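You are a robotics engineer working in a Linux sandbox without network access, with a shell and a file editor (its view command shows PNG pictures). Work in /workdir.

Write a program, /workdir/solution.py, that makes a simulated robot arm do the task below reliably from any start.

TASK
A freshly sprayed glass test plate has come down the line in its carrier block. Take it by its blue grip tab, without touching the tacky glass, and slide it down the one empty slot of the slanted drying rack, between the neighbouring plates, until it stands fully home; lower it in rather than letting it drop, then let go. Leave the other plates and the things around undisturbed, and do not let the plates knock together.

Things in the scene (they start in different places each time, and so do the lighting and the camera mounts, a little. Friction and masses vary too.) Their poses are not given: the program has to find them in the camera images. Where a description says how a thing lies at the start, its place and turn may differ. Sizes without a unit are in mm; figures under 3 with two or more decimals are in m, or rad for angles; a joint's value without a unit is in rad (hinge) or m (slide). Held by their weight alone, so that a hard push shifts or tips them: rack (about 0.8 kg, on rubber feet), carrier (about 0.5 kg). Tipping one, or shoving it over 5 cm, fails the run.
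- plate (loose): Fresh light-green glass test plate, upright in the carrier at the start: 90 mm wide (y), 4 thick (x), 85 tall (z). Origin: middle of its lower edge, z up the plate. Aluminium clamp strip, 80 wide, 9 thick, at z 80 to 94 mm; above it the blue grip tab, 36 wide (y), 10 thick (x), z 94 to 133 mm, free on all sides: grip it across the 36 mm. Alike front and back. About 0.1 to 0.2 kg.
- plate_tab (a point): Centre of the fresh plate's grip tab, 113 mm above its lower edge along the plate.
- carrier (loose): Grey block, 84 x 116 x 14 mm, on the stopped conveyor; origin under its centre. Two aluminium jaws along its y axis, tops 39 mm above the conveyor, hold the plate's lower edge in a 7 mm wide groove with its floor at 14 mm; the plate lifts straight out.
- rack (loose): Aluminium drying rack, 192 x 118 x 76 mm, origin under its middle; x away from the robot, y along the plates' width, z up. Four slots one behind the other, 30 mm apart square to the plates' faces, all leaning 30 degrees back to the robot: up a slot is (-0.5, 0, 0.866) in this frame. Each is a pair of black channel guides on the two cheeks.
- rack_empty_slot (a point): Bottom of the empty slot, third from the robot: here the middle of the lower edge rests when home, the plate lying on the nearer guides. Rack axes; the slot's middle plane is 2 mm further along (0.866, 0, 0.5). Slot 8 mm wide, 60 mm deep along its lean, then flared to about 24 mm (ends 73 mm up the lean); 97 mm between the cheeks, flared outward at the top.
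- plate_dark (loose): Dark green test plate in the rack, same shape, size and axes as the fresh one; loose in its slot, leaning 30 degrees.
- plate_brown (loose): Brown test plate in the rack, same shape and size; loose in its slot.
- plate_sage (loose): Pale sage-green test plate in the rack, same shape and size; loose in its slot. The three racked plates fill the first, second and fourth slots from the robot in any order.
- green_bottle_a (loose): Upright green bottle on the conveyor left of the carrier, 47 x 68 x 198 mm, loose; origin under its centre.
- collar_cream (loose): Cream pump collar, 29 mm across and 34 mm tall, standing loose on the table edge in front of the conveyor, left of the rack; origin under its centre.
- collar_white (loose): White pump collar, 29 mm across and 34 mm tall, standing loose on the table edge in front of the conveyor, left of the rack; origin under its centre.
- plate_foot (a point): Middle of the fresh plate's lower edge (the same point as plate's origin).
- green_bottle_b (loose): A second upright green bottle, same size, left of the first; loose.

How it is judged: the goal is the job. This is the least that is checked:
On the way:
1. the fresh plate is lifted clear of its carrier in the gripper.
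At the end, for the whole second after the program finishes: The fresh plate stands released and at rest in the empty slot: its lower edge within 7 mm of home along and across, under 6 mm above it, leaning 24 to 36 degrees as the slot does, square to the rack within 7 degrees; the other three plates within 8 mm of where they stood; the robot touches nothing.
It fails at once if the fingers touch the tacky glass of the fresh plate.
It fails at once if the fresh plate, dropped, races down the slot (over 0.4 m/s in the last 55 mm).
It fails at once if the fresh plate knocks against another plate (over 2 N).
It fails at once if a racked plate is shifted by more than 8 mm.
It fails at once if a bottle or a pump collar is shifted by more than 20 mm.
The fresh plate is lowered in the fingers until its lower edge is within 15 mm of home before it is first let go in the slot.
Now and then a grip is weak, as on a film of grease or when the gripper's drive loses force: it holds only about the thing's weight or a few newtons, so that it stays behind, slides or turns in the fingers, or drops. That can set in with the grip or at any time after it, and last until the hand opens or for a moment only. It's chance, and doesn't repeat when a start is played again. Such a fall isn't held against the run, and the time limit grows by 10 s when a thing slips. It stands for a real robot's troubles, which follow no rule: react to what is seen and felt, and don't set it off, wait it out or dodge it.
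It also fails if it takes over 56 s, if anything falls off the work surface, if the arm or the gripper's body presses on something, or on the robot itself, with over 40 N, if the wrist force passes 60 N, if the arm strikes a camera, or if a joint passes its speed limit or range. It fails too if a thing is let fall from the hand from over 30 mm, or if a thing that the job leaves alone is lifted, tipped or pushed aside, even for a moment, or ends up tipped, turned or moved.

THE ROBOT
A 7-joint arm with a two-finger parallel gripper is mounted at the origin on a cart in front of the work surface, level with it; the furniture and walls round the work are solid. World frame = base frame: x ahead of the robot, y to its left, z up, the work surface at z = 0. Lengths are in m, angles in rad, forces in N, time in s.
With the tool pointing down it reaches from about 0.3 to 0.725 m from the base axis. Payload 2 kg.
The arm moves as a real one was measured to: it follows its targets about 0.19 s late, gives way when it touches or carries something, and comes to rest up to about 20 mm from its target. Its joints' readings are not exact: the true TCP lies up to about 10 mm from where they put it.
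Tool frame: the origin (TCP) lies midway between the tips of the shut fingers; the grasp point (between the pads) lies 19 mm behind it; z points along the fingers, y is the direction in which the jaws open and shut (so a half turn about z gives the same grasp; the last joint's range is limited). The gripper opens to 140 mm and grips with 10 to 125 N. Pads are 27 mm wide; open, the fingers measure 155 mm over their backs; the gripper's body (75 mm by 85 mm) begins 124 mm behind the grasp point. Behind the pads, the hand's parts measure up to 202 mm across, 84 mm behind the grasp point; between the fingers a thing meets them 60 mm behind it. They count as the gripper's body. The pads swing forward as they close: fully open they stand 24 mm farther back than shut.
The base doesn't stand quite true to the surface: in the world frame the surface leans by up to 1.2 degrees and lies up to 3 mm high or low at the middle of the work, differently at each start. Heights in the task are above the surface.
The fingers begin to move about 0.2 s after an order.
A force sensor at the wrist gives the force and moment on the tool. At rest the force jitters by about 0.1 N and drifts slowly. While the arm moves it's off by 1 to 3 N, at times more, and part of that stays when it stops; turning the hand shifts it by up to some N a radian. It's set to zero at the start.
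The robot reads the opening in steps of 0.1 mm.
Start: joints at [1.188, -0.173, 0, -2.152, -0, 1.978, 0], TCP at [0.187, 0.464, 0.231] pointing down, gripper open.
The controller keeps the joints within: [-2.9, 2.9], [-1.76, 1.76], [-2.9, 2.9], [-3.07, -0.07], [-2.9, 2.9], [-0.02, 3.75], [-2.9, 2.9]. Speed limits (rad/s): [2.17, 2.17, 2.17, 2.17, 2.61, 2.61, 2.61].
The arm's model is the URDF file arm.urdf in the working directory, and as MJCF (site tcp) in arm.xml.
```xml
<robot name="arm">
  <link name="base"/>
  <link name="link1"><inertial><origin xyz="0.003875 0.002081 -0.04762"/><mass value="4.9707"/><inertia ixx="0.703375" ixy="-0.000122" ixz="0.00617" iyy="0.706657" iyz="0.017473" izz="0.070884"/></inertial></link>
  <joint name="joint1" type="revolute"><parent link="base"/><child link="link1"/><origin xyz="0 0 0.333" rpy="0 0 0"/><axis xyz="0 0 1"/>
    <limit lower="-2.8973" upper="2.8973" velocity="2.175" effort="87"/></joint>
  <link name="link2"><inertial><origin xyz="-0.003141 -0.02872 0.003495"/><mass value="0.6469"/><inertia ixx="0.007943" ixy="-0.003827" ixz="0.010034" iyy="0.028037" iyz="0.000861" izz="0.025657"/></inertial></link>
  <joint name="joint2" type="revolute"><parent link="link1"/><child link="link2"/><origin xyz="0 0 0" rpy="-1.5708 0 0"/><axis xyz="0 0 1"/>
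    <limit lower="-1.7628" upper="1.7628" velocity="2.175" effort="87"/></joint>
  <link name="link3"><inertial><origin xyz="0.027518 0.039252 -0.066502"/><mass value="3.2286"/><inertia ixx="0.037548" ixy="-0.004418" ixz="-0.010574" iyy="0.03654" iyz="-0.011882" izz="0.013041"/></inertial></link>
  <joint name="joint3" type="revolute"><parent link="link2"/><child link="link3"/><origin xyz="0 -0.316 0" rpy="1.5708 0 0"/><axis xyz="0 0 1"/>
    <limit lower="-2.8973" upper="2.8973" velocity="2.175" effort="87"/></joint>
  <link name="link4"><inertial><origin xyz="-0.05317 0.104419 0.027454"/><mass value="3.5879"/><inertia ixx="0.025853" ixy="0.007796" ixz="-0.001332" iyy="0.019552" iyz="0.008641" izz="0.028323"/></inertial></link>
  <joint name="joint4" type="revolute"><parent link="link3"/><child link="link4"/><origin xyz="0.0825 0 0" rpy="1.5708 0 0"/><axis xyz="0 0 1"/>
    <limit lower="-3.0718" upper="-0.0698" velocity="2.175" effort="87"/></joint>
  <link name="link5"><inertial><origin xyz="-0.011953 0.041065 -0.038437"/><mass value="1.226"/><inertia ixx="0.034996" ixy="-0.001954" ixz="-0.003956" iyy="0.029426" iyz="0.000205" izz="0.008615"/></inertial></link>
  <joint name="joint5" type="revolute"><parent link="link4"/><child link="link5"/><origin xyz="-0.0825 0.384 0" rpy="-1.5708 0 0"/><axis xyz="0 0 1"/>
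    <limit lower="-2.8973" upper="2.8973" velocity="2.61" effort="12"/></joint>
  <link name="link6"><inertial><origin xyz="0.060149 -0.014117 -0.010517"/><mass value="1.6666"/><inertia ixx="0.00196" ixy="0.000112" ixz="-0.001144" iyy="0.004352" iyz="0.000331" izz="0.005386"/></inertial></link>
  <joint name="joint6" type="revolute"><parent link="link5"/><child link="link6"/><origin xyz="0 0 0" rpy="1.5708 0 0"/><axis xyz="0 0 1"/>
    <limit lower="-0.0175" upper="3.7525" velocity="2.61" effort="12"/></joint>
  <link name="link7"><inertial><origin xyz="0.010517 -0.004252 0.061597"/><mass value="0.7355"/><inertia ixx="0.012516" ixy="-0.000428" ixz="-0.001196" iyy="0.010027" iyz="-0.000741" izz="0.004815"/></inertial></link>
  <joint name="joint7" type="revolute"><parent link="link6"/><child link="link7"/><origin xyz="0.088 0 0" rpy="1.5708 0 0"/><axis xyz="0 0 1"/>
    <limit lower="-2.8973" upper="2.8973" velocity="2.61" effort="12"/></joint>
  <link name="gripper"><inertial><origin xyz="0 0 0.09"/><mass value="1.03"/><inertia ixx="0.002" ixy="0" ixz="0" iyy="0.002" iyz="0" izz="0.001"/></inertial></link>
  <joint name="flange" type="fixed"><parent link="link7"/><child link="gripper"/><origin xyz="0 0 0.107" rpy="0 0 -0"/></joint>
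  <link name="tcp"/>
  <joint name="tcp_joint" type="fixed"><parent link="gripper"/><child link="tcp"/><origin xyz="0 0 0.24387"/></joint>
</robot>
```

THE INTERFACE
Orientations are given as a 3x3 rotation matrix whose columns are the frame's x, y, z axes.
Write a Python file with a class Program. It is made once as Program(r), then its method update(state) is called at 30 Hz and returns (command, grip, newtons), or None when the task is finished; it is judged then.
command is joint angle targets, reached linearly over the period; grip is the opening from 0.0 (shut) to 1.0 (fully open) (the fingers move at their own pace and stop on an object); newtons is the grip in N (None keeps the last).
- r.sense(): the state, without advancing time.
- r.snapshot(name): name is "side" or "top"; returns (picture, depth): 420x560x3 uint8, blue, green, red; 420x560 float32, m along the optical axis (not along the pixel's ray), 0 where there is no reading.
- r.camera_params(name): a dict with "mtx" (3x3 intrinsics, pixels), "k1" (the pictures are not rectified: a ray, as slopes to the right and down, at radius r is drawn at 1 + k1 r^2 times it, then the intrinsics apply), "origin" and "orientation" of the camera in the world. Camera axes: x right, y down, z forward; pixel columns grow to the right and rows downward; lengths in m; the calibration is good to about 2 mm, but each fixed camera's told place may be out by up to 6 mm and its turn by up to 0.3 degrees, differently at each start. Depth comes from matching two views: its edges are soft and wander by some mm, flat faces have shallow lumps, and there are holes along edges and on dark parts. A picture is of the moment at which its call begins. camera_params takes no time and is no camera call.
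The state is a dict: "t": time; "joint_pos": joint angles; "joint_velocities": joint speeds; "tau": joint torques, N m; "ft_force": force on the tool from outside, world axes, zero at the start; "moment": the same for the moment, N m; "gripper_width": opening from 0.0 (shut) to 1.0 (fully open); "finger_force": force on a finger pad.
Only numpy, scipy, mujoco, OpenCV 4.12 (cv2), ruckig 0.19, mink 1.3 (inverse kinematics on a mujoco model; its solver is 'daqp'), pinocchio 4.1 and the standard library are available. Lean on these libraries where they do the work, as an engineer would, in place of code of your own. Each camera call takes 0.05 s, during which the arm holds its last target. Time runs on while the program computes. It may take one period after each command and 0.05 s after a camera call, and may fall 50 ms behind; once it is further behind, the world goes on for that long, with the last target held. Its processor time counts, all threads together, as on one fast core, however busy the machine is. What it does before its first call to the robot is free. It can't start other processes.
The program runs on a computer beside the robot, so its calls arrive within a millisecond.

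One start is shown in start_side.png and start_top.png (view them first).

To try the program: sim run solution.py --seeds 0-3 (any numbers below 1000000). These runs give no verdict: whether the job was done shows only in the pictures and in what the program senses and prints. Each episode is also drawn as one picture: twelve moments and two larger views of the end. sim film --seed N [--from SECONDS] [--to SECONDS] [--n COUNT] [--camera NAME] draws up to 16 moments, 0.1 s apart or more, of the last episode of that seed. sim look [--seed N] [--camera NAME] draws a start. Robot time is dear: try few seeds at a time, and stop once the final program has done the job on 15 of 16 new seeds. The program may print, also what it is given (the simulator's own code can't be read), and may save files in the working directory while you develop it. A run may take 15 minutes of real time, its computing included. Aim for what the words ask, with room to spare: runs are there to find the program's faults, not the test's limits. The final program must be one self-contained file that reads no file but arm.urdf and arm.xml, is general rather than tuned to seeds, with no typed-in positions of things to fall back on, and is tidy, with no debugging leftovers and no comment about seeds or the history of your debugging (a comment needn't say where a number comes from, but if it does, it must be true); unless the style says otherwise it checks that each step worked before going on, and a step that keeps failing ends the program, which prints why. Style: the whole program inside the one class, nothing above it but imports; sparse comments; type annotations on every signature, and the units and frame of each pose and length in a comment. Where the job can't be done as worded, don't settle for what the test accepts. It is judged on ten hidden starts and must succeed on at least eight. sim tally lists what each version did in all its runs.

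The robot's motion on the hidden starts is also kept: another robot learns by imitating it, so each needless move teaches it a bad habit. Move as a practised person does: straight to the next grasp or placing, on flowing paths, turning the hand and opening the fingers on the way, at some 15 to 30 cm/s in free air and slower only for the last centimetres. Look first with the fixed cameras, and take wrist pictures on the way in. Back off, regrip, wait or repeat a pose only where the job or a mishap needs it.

```bash
cd /workdir; ls -la; cat arm.xml; sim --help; nproc
```

View /workdir/start_side.png

View /workdir/start_top.png

```text
total 744
drwxr-xr-x  3 agent agent   4096 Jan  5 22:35 .
drwxr-xr-x 23 root  root    4096 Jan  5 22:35 ..
-rw-r--r--  1 agent agent   3564 Jan  1  1970 arm.urdf
-rw-r--r--  1 agent agent   2535 Jan  1  1970 arm.xml
drwxr-xr-x  2 agent agent   4096 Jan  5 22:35 pics
-rw-r--r--  1 agent agent 376182 Jan  1  1970 start_side.png
-rw-r--r--  1 agent agent 361800 Jan  1  1970 start_top.png
<mujoco model="arm">
  <compiler angle="radian" eulerseq="XYZ"/>
  <worldbody>
    <body name="link1" pos="0 0 0.333" euler="0 0 0">
      <joint name="joint1" axis="0 0 1" range="-2.8973 2.8973" armature="0.159"/>
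      <inertial pos="0.003875 0.002081 -0.04762" mass="4.9707" fullinertia="0.703375 0.706657 0.070884 -0.000122 0.00617 0.017473"/>
      <body name="link2" pos="0 0 0" euler="-1.5708 0 0">
        <joint name="joint2" axis="0 0 1" range="-1.7628 1.7628" armature="0.119"/>
        <inertial pos="-0.003141 -0.02872 0.003495" mass="0.6469" fullinertia="0.007943 0.028037 0.025657 -0.003827 0.010034 0.000861"/>
        <body name="link3" pos="0 -0.316 0" euler="1.5708 0 0">
          <joint name="joint3" axis="0 0 1" range="-2.8973 2.8973" armature="0.101"/>
          <inertial pos="0.027518 0.039252 -0.066502" mass="3.2286" fullinertia="0.037548 0.03654 0.013041 -0.004418 -0.010574 -0.011882"/>
          <body name="link4" pos="0.0825 0 0" euler="1.5708 0 0">
            <joint name="joint4" axis="0 0 1" range="-3.0718 -0.0698" armature="0.0946"/>
            <inertial pos="-0.05317 0.104419 0.027454" mass="3.5879" fullinertia="0.025853 0.019552 0.028323 0.007796 -0.001332 0.008641"/>
            <body name="link5" pos="-0.0825 0.384 0" euler="-1.5708 0 0">
              <joint name="joint5" axis="0 0 1" range="-2.8973 2.8973" armature="0.0529"/>
              <inertial pos="-0.011953 0.041065 -0.038437" mass="1.226" fullinertia="0.034996 0.029426 0.008615 -0.001954 -0.003956 0.000205"/>
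              <body name="link6" pos="0 0 0" euler="1.5708 0 0">
                <joint name="joint6" axis="0 0 1" range="-0.0175 3.7525" armature="0.0323"/>
                <inertial pos="0.060149 -0.014117 -0.010517" mass="1.6666" fullinertia="0.00196 0.004352 0.005386 0.000112 -0.001144 0.000331"/>
                <body name="link7" pos="0.088 0 0" euler="1.5708 0 0">
                  <joint name="joint7" axis="0 0 1" range="-2.8973 2.8973" armature="0.027"/>
                  <inertial pos="0.010517 -0.004252 0.061597" mass="0.7355" fullinertia="0.012516 0.010027 0.004815 -0.000428 -0.001196 -0.000741"/>
                  <body name="gripper" pos="0 0 0.107" euler="0 0 -0">
                    <inertial pos="0 0 0.090" mass="1.03" diaginertia="0.002 0.002 0.001"/>
                    <site name="tcp" pos="0 0 0.24387"/>
                  </body>
                </body>
              </body>
            </body>
          </body>
        </body>
      </body>
    </body>
  </worldbody>
</mujoco>usage: sim [-h] {run,look,film,tally} ...

positional arguments:
  {run,look,film,tally}

options:
  -h, --help            show this help message and exit
4
```

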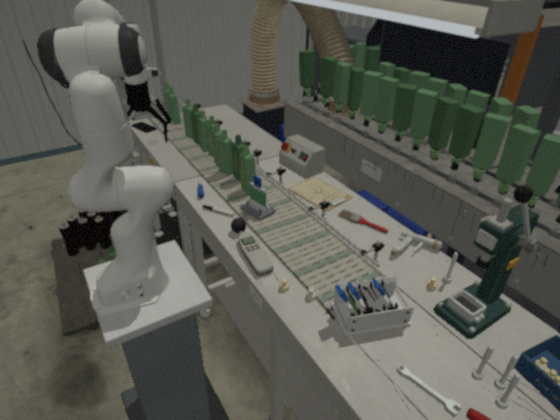

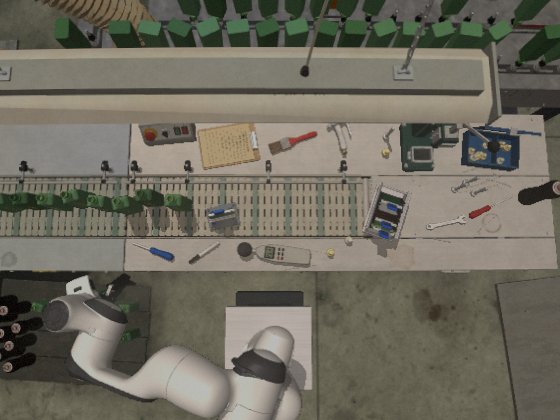

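```bash
cd /workdir; for c in run look film tally; do sim $c -h; done; mkdir -p data; cat > grab.py <<'E'
import numpy as np, pickle, time, os
class Program:
    def __init__(s,r):
        d={}
        for n in ('top','side'):
            d[n]=dict(p=r.camera_params(n),s=[r.snapshot(n) for _ in range(6)])
        d['state']=r.sense()
        k=len(os.listdir('data'))
        pickle.dump(d,open('data/g_%.5f.pkl'%d['top']['p']['origin'][0],'wb'))
        print(d['top']['p'],d['side']['p'],d['state'])
    def update(s,st): return None
E
time sim run grab.py --seeds 0-5; ls data pics; python -c "import matplotlib; print(1)"
```

```text
usage: sim run [-h] [--seeds SEEDS] [--film] program

positional arguments:
  program

options:
  -h, --help     show this help message and exit
  --seeds SEEDS
  --film
usage: sim look [-h] [--seed SEED] [--camera CAMERA]

options:
  -h, --help       show this help message and exit
  --seed SEED
  --camera CAMERA
usage: sim film [-h] [--seed SEED] [--from START] [--to STOP] [--n N]
                [--camera CAMERA]

options:
  -h, --help       show this help message and exit
  --seed SEED
  --from START
  --to STOP
  --n N
  --camera CAMERA
usage: sim tally [-h] [program]

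positional arguments:
  program

options:
  -h, --help  show this help message and exit
seed 0: ran (1.9 s)
  peaks (forces smoothed over 0.04 s; joint_speed as a share of its limit): {'wrist_N': 0.04, 'joint_speed': 0.0}
  printed:
    {'mtx': array([[427.5001838 ,   0.        , 276.07329628],
           [  0.        , 427.5001838 , 208.60609222],
           [  0.        ,   0.        ,   1.        ]]), 'k1': -0.043852483735628084, 'origin': array([ 0.30704502, -0.02018471,  1.6019441 ]), 'orientation': array([[ 0.00264292, -0.99198526,  0.12632601],
           [-0.99995318, -0.00144572,  0.00956788],
           [-0.00930856, -0.12634538, -0.99194264]])} {'mtx': array([[400.05894347,   0.        , 278.55459125],
           [  0.        , 400.05894347, 209.06984259],
           [  0.        ,   0.        ,   1.        ]]), 'k1': -0.028251936506875026, 'origin': array([-0.14187302, -0.93597644,  0.82240459]), 'orientation': array([[ 0.8129278 , -0.338018  ,  0.47422802],
           [-0.58172848, -0.43328021,  0.68837507],
           [-0.02720955, -0.83547118, -0.54886023]])} {'t': 0.6, 'joint_pos': array([ 1.18799783e+00, -1.71760743e-01, -6.75925577e-06, -2.15919890e+00,
            1.84424841e-06,  1.97812742e+00, -3.11829538e-06]), 'joint_velocities': array([-5.53581180e-04, -4.18283852e-04,  2.86110581e-04, -7.94350450e-04,
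           -2.11144314e-05,  5.91831334e-04, -1.75455191e-04]), 'tau': array([-1.20680643e-01, -2.66778767e+01, -3.23988128e-01,  2.49894641e+01,
            6.39866388e-01,  2.83655436e+00,  1.64426539e-02]), 'ft_force': array([-0.0238088 , -0.11115946,  0.04902849]), 'moment': array([ 0.00122921, -0.00343765,  0.00160668]), 'finger_force': 0.0, 'gripper_width': 0.9997499999999999}
seed 1: ran (1.9 s)
  peaks (forces smoothed over 0.04 s; joint_speed as a share of its limit): {'wrist_N': 0.06, 'joint_speed': 0.0}
  printed:
    {'mtx': array([[427.5001838 ,   0.        , 276.07329628],
           [  0.        , 427.5001838 , 208.60609222],
           [  0.        ,   0.        ,   1.        ]]), 'k1': -0.043852483735628084, 'origin': array([ 0.33269663, -0.01129538,  1.59726494]), 'orientation': array([[-0.01914894, -0.99585832,  0.08887925],
           [-0.99980547,  0.01865268, -0.0064109 ],
           [ 0.00472651, -0.08898472, -0.99602178]])} {'mtx': array([[400.05894347,   0.        , 278.55459125],
           [  0.        , 400.05894347, 209.06984259],
           [  0.        ,   0.        ,   1.        ]]), 'k1': -0.028251936506875026, 'origin': array([-0.11035195, -0.92083419,  0.86372411]), 'orientation': array([[ 0.81990364, -0.35337686,  0.45042514],
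           [-0.57208875, -0.47584924,  0.66804339],
           [-0.02173661, -0.80541436, -0.59231345]])} {'t': 0.6, 'joint_pos': array([ 1.18798843e+00, -1.71686569e-01,  1.86588971e-06, -2.15913615e+00,
           -7.43164161e-06,  1.97812184e+00, -1.99162796e-05]), 'joint_velocities': array([ 5.63050453e-04,  1.48079362e-05,  4.01476832e-04,  5.49421633e-04,
            2.67448677e-04, -4.82497582e-04,  1.25870386e-04]), 'tau': array([-4.17911316e-01, -2.61909360e+01, -6.87410404e-01,  2.50914740e+01,
            6.46281774e-01,  2.89401083e+00,  1.20085035e-02]), 'ft_force': array([-0.00791729, -0.08408281,  0.11365609]), 'moment': array([-0.00062021,  0.00354579,  0.00183647]), 'finger_force': 0.0, 'gripper_width': 0.9997499999999999}
seed 2: ran (1.9 s)
  peaks (forces smoothed over 0.04 s; joint_speed as a share of its limit): {'wrist_N': 0.05, 'joint_speed': 0.0}
  printed:
    {'mtx': array([[427.5001838 ,   0.        , 276.07329628],
           [  0.        , 427.5001838 , 208.60609222],
           [  0.        ,   0.        ,   1.        ]]), 'k1': -0.043852483735628084, 'origin': array([ 0.28682628, -0.04308722,  1.62204254]), 'orientation': array([[-0.02920846, -0.99142969,  0.12733434],
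           [-0.99936758,  0.03154916,  0.01640395],
           [-0.02028065, -0.12677468, -0.99172419]])} {'mtx': array([[400.05894347,   0.        , 278.55459125],
           [  0.        , 400.05894347, 209.06984259],
           [  0.        ,   0.        ,   1.        ]]), 'k1': -0.028251936506875026, 'origin': array([-0.12245395, -0.93848475,  0.83252643]), 'orientation': array([[ 0.82424181, -0.3200726 ,  0.46709631],
           [-0.56583024, -0.43427796,  0.7008843 ],
           [-0.02148423, -0.84199536, -0.53905681]])} {'t': 0.6, 'joint_pos': array([ 1.18798806e+00, -1.71769679e-01, -5.69592531e-06, -2.15920153e+00,
            3.80255893e-07,  1.97810895e+00, -6.65650190e-06]), 'joint_velocities': array([ 3.38929993e-05, -7.52012493e-04,  1.72656069e-04,  8.87623301e-04,
            6.71170183e-04,  2.24146747e-04,  3.24414215e-04]), 'tau': array([-3.58054571e-02, -2.67937595e+01, -2.57910859e-01,  2.49565374e+01,
            6.28688374e-01,  2.81594047e+00,  5.41457551e-03]), 'ft_force': array([ 0.06267946, -0.09486724, -0.14653638]), 'moment': array([ 0.0026541 ,  0.00077025, -0.00388727]), 'finger_force': 0.0, 'gripper_width': 0.9997499999999999}
seed 3: ran (1.9 s)
  peaks (forces smoothed over 0.04 s; joint_speed as a share of its limit): {'wrist_N': 0.06, 'joint_speed': 0.0}
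  printed:
    {'mtx': array([[427.5001838 ,   0.        , 276.07329628],
           [  0.        , 427.5001838 , 208.60609222],
           [  0.        ,   0.        ,   1.        ]]), 'k1': -0.043852483735628084, 'origin': array([ 0.27571351, -0.03029638,  1.6121179 ]), 'orientation': array([[-0.01232205, -0.99124056,  0.13149267],
           [-0.99988195,  0.01342169,  0.00747975],
           [-0.00917909, -0.13138499, -0.99128892]])} {'mtx': array([[400.05894347,   0.        , 278.55459125],
           [  0.        , 400.05894347, 209.06984259],
           [  0.        ,   0.        ,   1.        ]]), 'k1': -0.028251936506875026, 'origin': array([-0.15910241, -0.93408729,  0.82433076]), 'orientation': array([[ 0.83052639, -0.27796423,  0.48266117],
           [-0.55558228, -0.47477745,  0.68257945],
           [ 0.03942396, -0.83505824, -0.5487472 ]])} {'t': 0.6, 'joint_pos': array([ 1.18797429e+00, -1.71746827e-01, -2.69622999e-06, -2.15919182e+00,
            1.97879212e-06,  1.97810921e+00, -1.09037757e-05]), 'joint_velocities': array([-5.37840299e-04,  7.45641136e-05, -2.27830410e-04, -1.63817180e-05,
           -5.77818471e-04,  3.31170531e-04, -1.72154390e-04]), 'tau': array([ 4.09974985e-01, -2.67562079e+01,  2.86286925e-01,  2.49499188e+01,
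            6.57735118e-01,  2.85785177e+00, -1.41692243e-02]), 'ft_force': array([-0.0450866 ,  0.08049241, -0.05713954]), 'moment': array([-0.00557139, -0.00647928, -0.00199509]), 'finger_force': 0.0, 'gripper_width': 0.9997499999999999}
seed 4: ran (1.9 s)
  peaks (forces smoothed over 0.04 s; joint_speed as a share of its limit): {'wrist_N': 0.03, 'joint_speed': 0.0}
  printed:
    {'mtx': array([[427.5001838 ,   0.        , 276.07329628],
           [  0.        , 427.5001838 , 208.60609222],
           [  0.        ,   0.        ,   1.        ]]), 'k1': -0.043852483735628084, 'origin': array([ 0.3271728 , -0.00921567,  1.59616413]), 'orientation': array([[-0.0326913 , -0.99266059,  0.11643122],
           [-0.99943708,  0.03158943, -0.01129697],
           [ 0.00753606, -0.11673499, -0.99313451]])} {'mtx': array([[400.05894347,   0.        , 278.55459125],
           [  0.        , 400.05894347, 209.06984259],
           [  0.        ,   0.        ,   1.        ]]), 'k1': -0.028251936506875026, 'origin': array([-0.12543683, -0.91746785,  0.86681668]), 'orientation': array([[ 0.82077345, -0.32034529,  0.47297974],
           [-0.57117679, -0.47380529,  0.6702728 ],
           [ 0.00938157, -0.82029717, -0.5718606 ]])} {'t': 0.6, 'joint_pos': array([ 1.18800315e+00, -1.71688326e-01,  2.48968554e-06, -2.15913929e+00,
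           -6.11600841e-06,  1.97813486e+00, -2.88483706e-06]), 'joint_velocities': array([ 8.66411047e-05,  2.78103757e-04,  1.95278634e-04,  7.16334311e-04,
           -1.73119896e-04,  3.50664083e-05,  6.50626669e-04]), 'tau': array([-2.52410180e-01, -2.61784358e+01, -5.00654611e-01,  2.50936427e+01,
            6.40421523e-01,  2.88356712e+00,  9.91290440e-03]), 'ft_force': array([-0.00019029, -0.08252831, -0.12485821]), 'moment': array([ 0.00319657, -0.00203477, -0.00387957]), 'finger_force': 0.0, 'gripper_width': 0.9997499999999999}
seed 5: ran (1.9 s)
  peaks (forces smoothed over 0.04 s; joint_speed as a share of its limit): {'wrist_N': 0.04, 'joint_speed': 0.0}
  printed:
    {'mtx': array([[427.5001838 ,   0.        , 276.07329628],
           [  0.        , 427.5001838 , 208.60609222],
           [  0.        ,   0.        ,   1.        ]]), 'k1': -0.043852483735628084, 'origin': array([ 0.28347952, -0.04250776,  1.62030376]), 'orientation': array([[-0.01977151, -0.99092974,  0.13291857],
           [-0.99967414,  0.02174046,  0.01337817],
           [-0.01614654, -0.13261075, -0.99103667]])} {'mtx': array([[400.05894347,   0.        , 278.55459125],
           [  0.        , 400.05894347, 209.06984259],
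           [  0.        ,   0.        ,   1.        ]]), 'k1': -0.028251936506875026, 'origin': array([-0.11331488, -0.9462382 ,  0.82228206]), 'orientation': array([[ 0.83646203, -0.31834041,  0.44608369],
           [-0.54731478, -0.44383615,  0.70954634],
           [-0.0278892 , -0.83765677, -0.54548449]])} {'t': 0.6, 'joint_pos': array([ 1.18800980e+00, -1.71770980e-01, -7.37772202e-06, -2.15920994e+00,
            9.06484222e-06,  1.97810938e+00, -1.73426367e-06]), 'joint_velocities': array([ 0.00038872, -0.00030349, -0.00020218, -0.00066745, -0.00013677,
            0.00074663,  0.00025789]), 'tau': array([-1.68481754e-01, -2.68310173e+01, -3.71719017e-01,  2.49460999e+01,
            6.39392384e-01,  2.80958809e+00,  1.96428777e-02]), 'ft_force': array([ 0.01119048, -0.046372  , -0.00569558]), 'moment': array([-0.0018713, -0.0055865, -0.0014851]), 'finger_force': 0.0, 'gripper_width': 0.9997499999999999}
6 run
data:
g_0.27571.pkl
g_0.28348.pkl
g_0.28683.pkl
g_0.30705.pkl
g_0.32717.pkl
g_0.33270.pkl

pics:

real	0m43.584s
user	0m0.025s
sys	0m0.013s
Traceback (most recent call last):
  File "<string>", line 1, in <module>
    import matplotlib; print(1)
    ^^^^^^^^^^^^^^^^^
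ModuleNotFoundError: No module named 'matplotlib'
```

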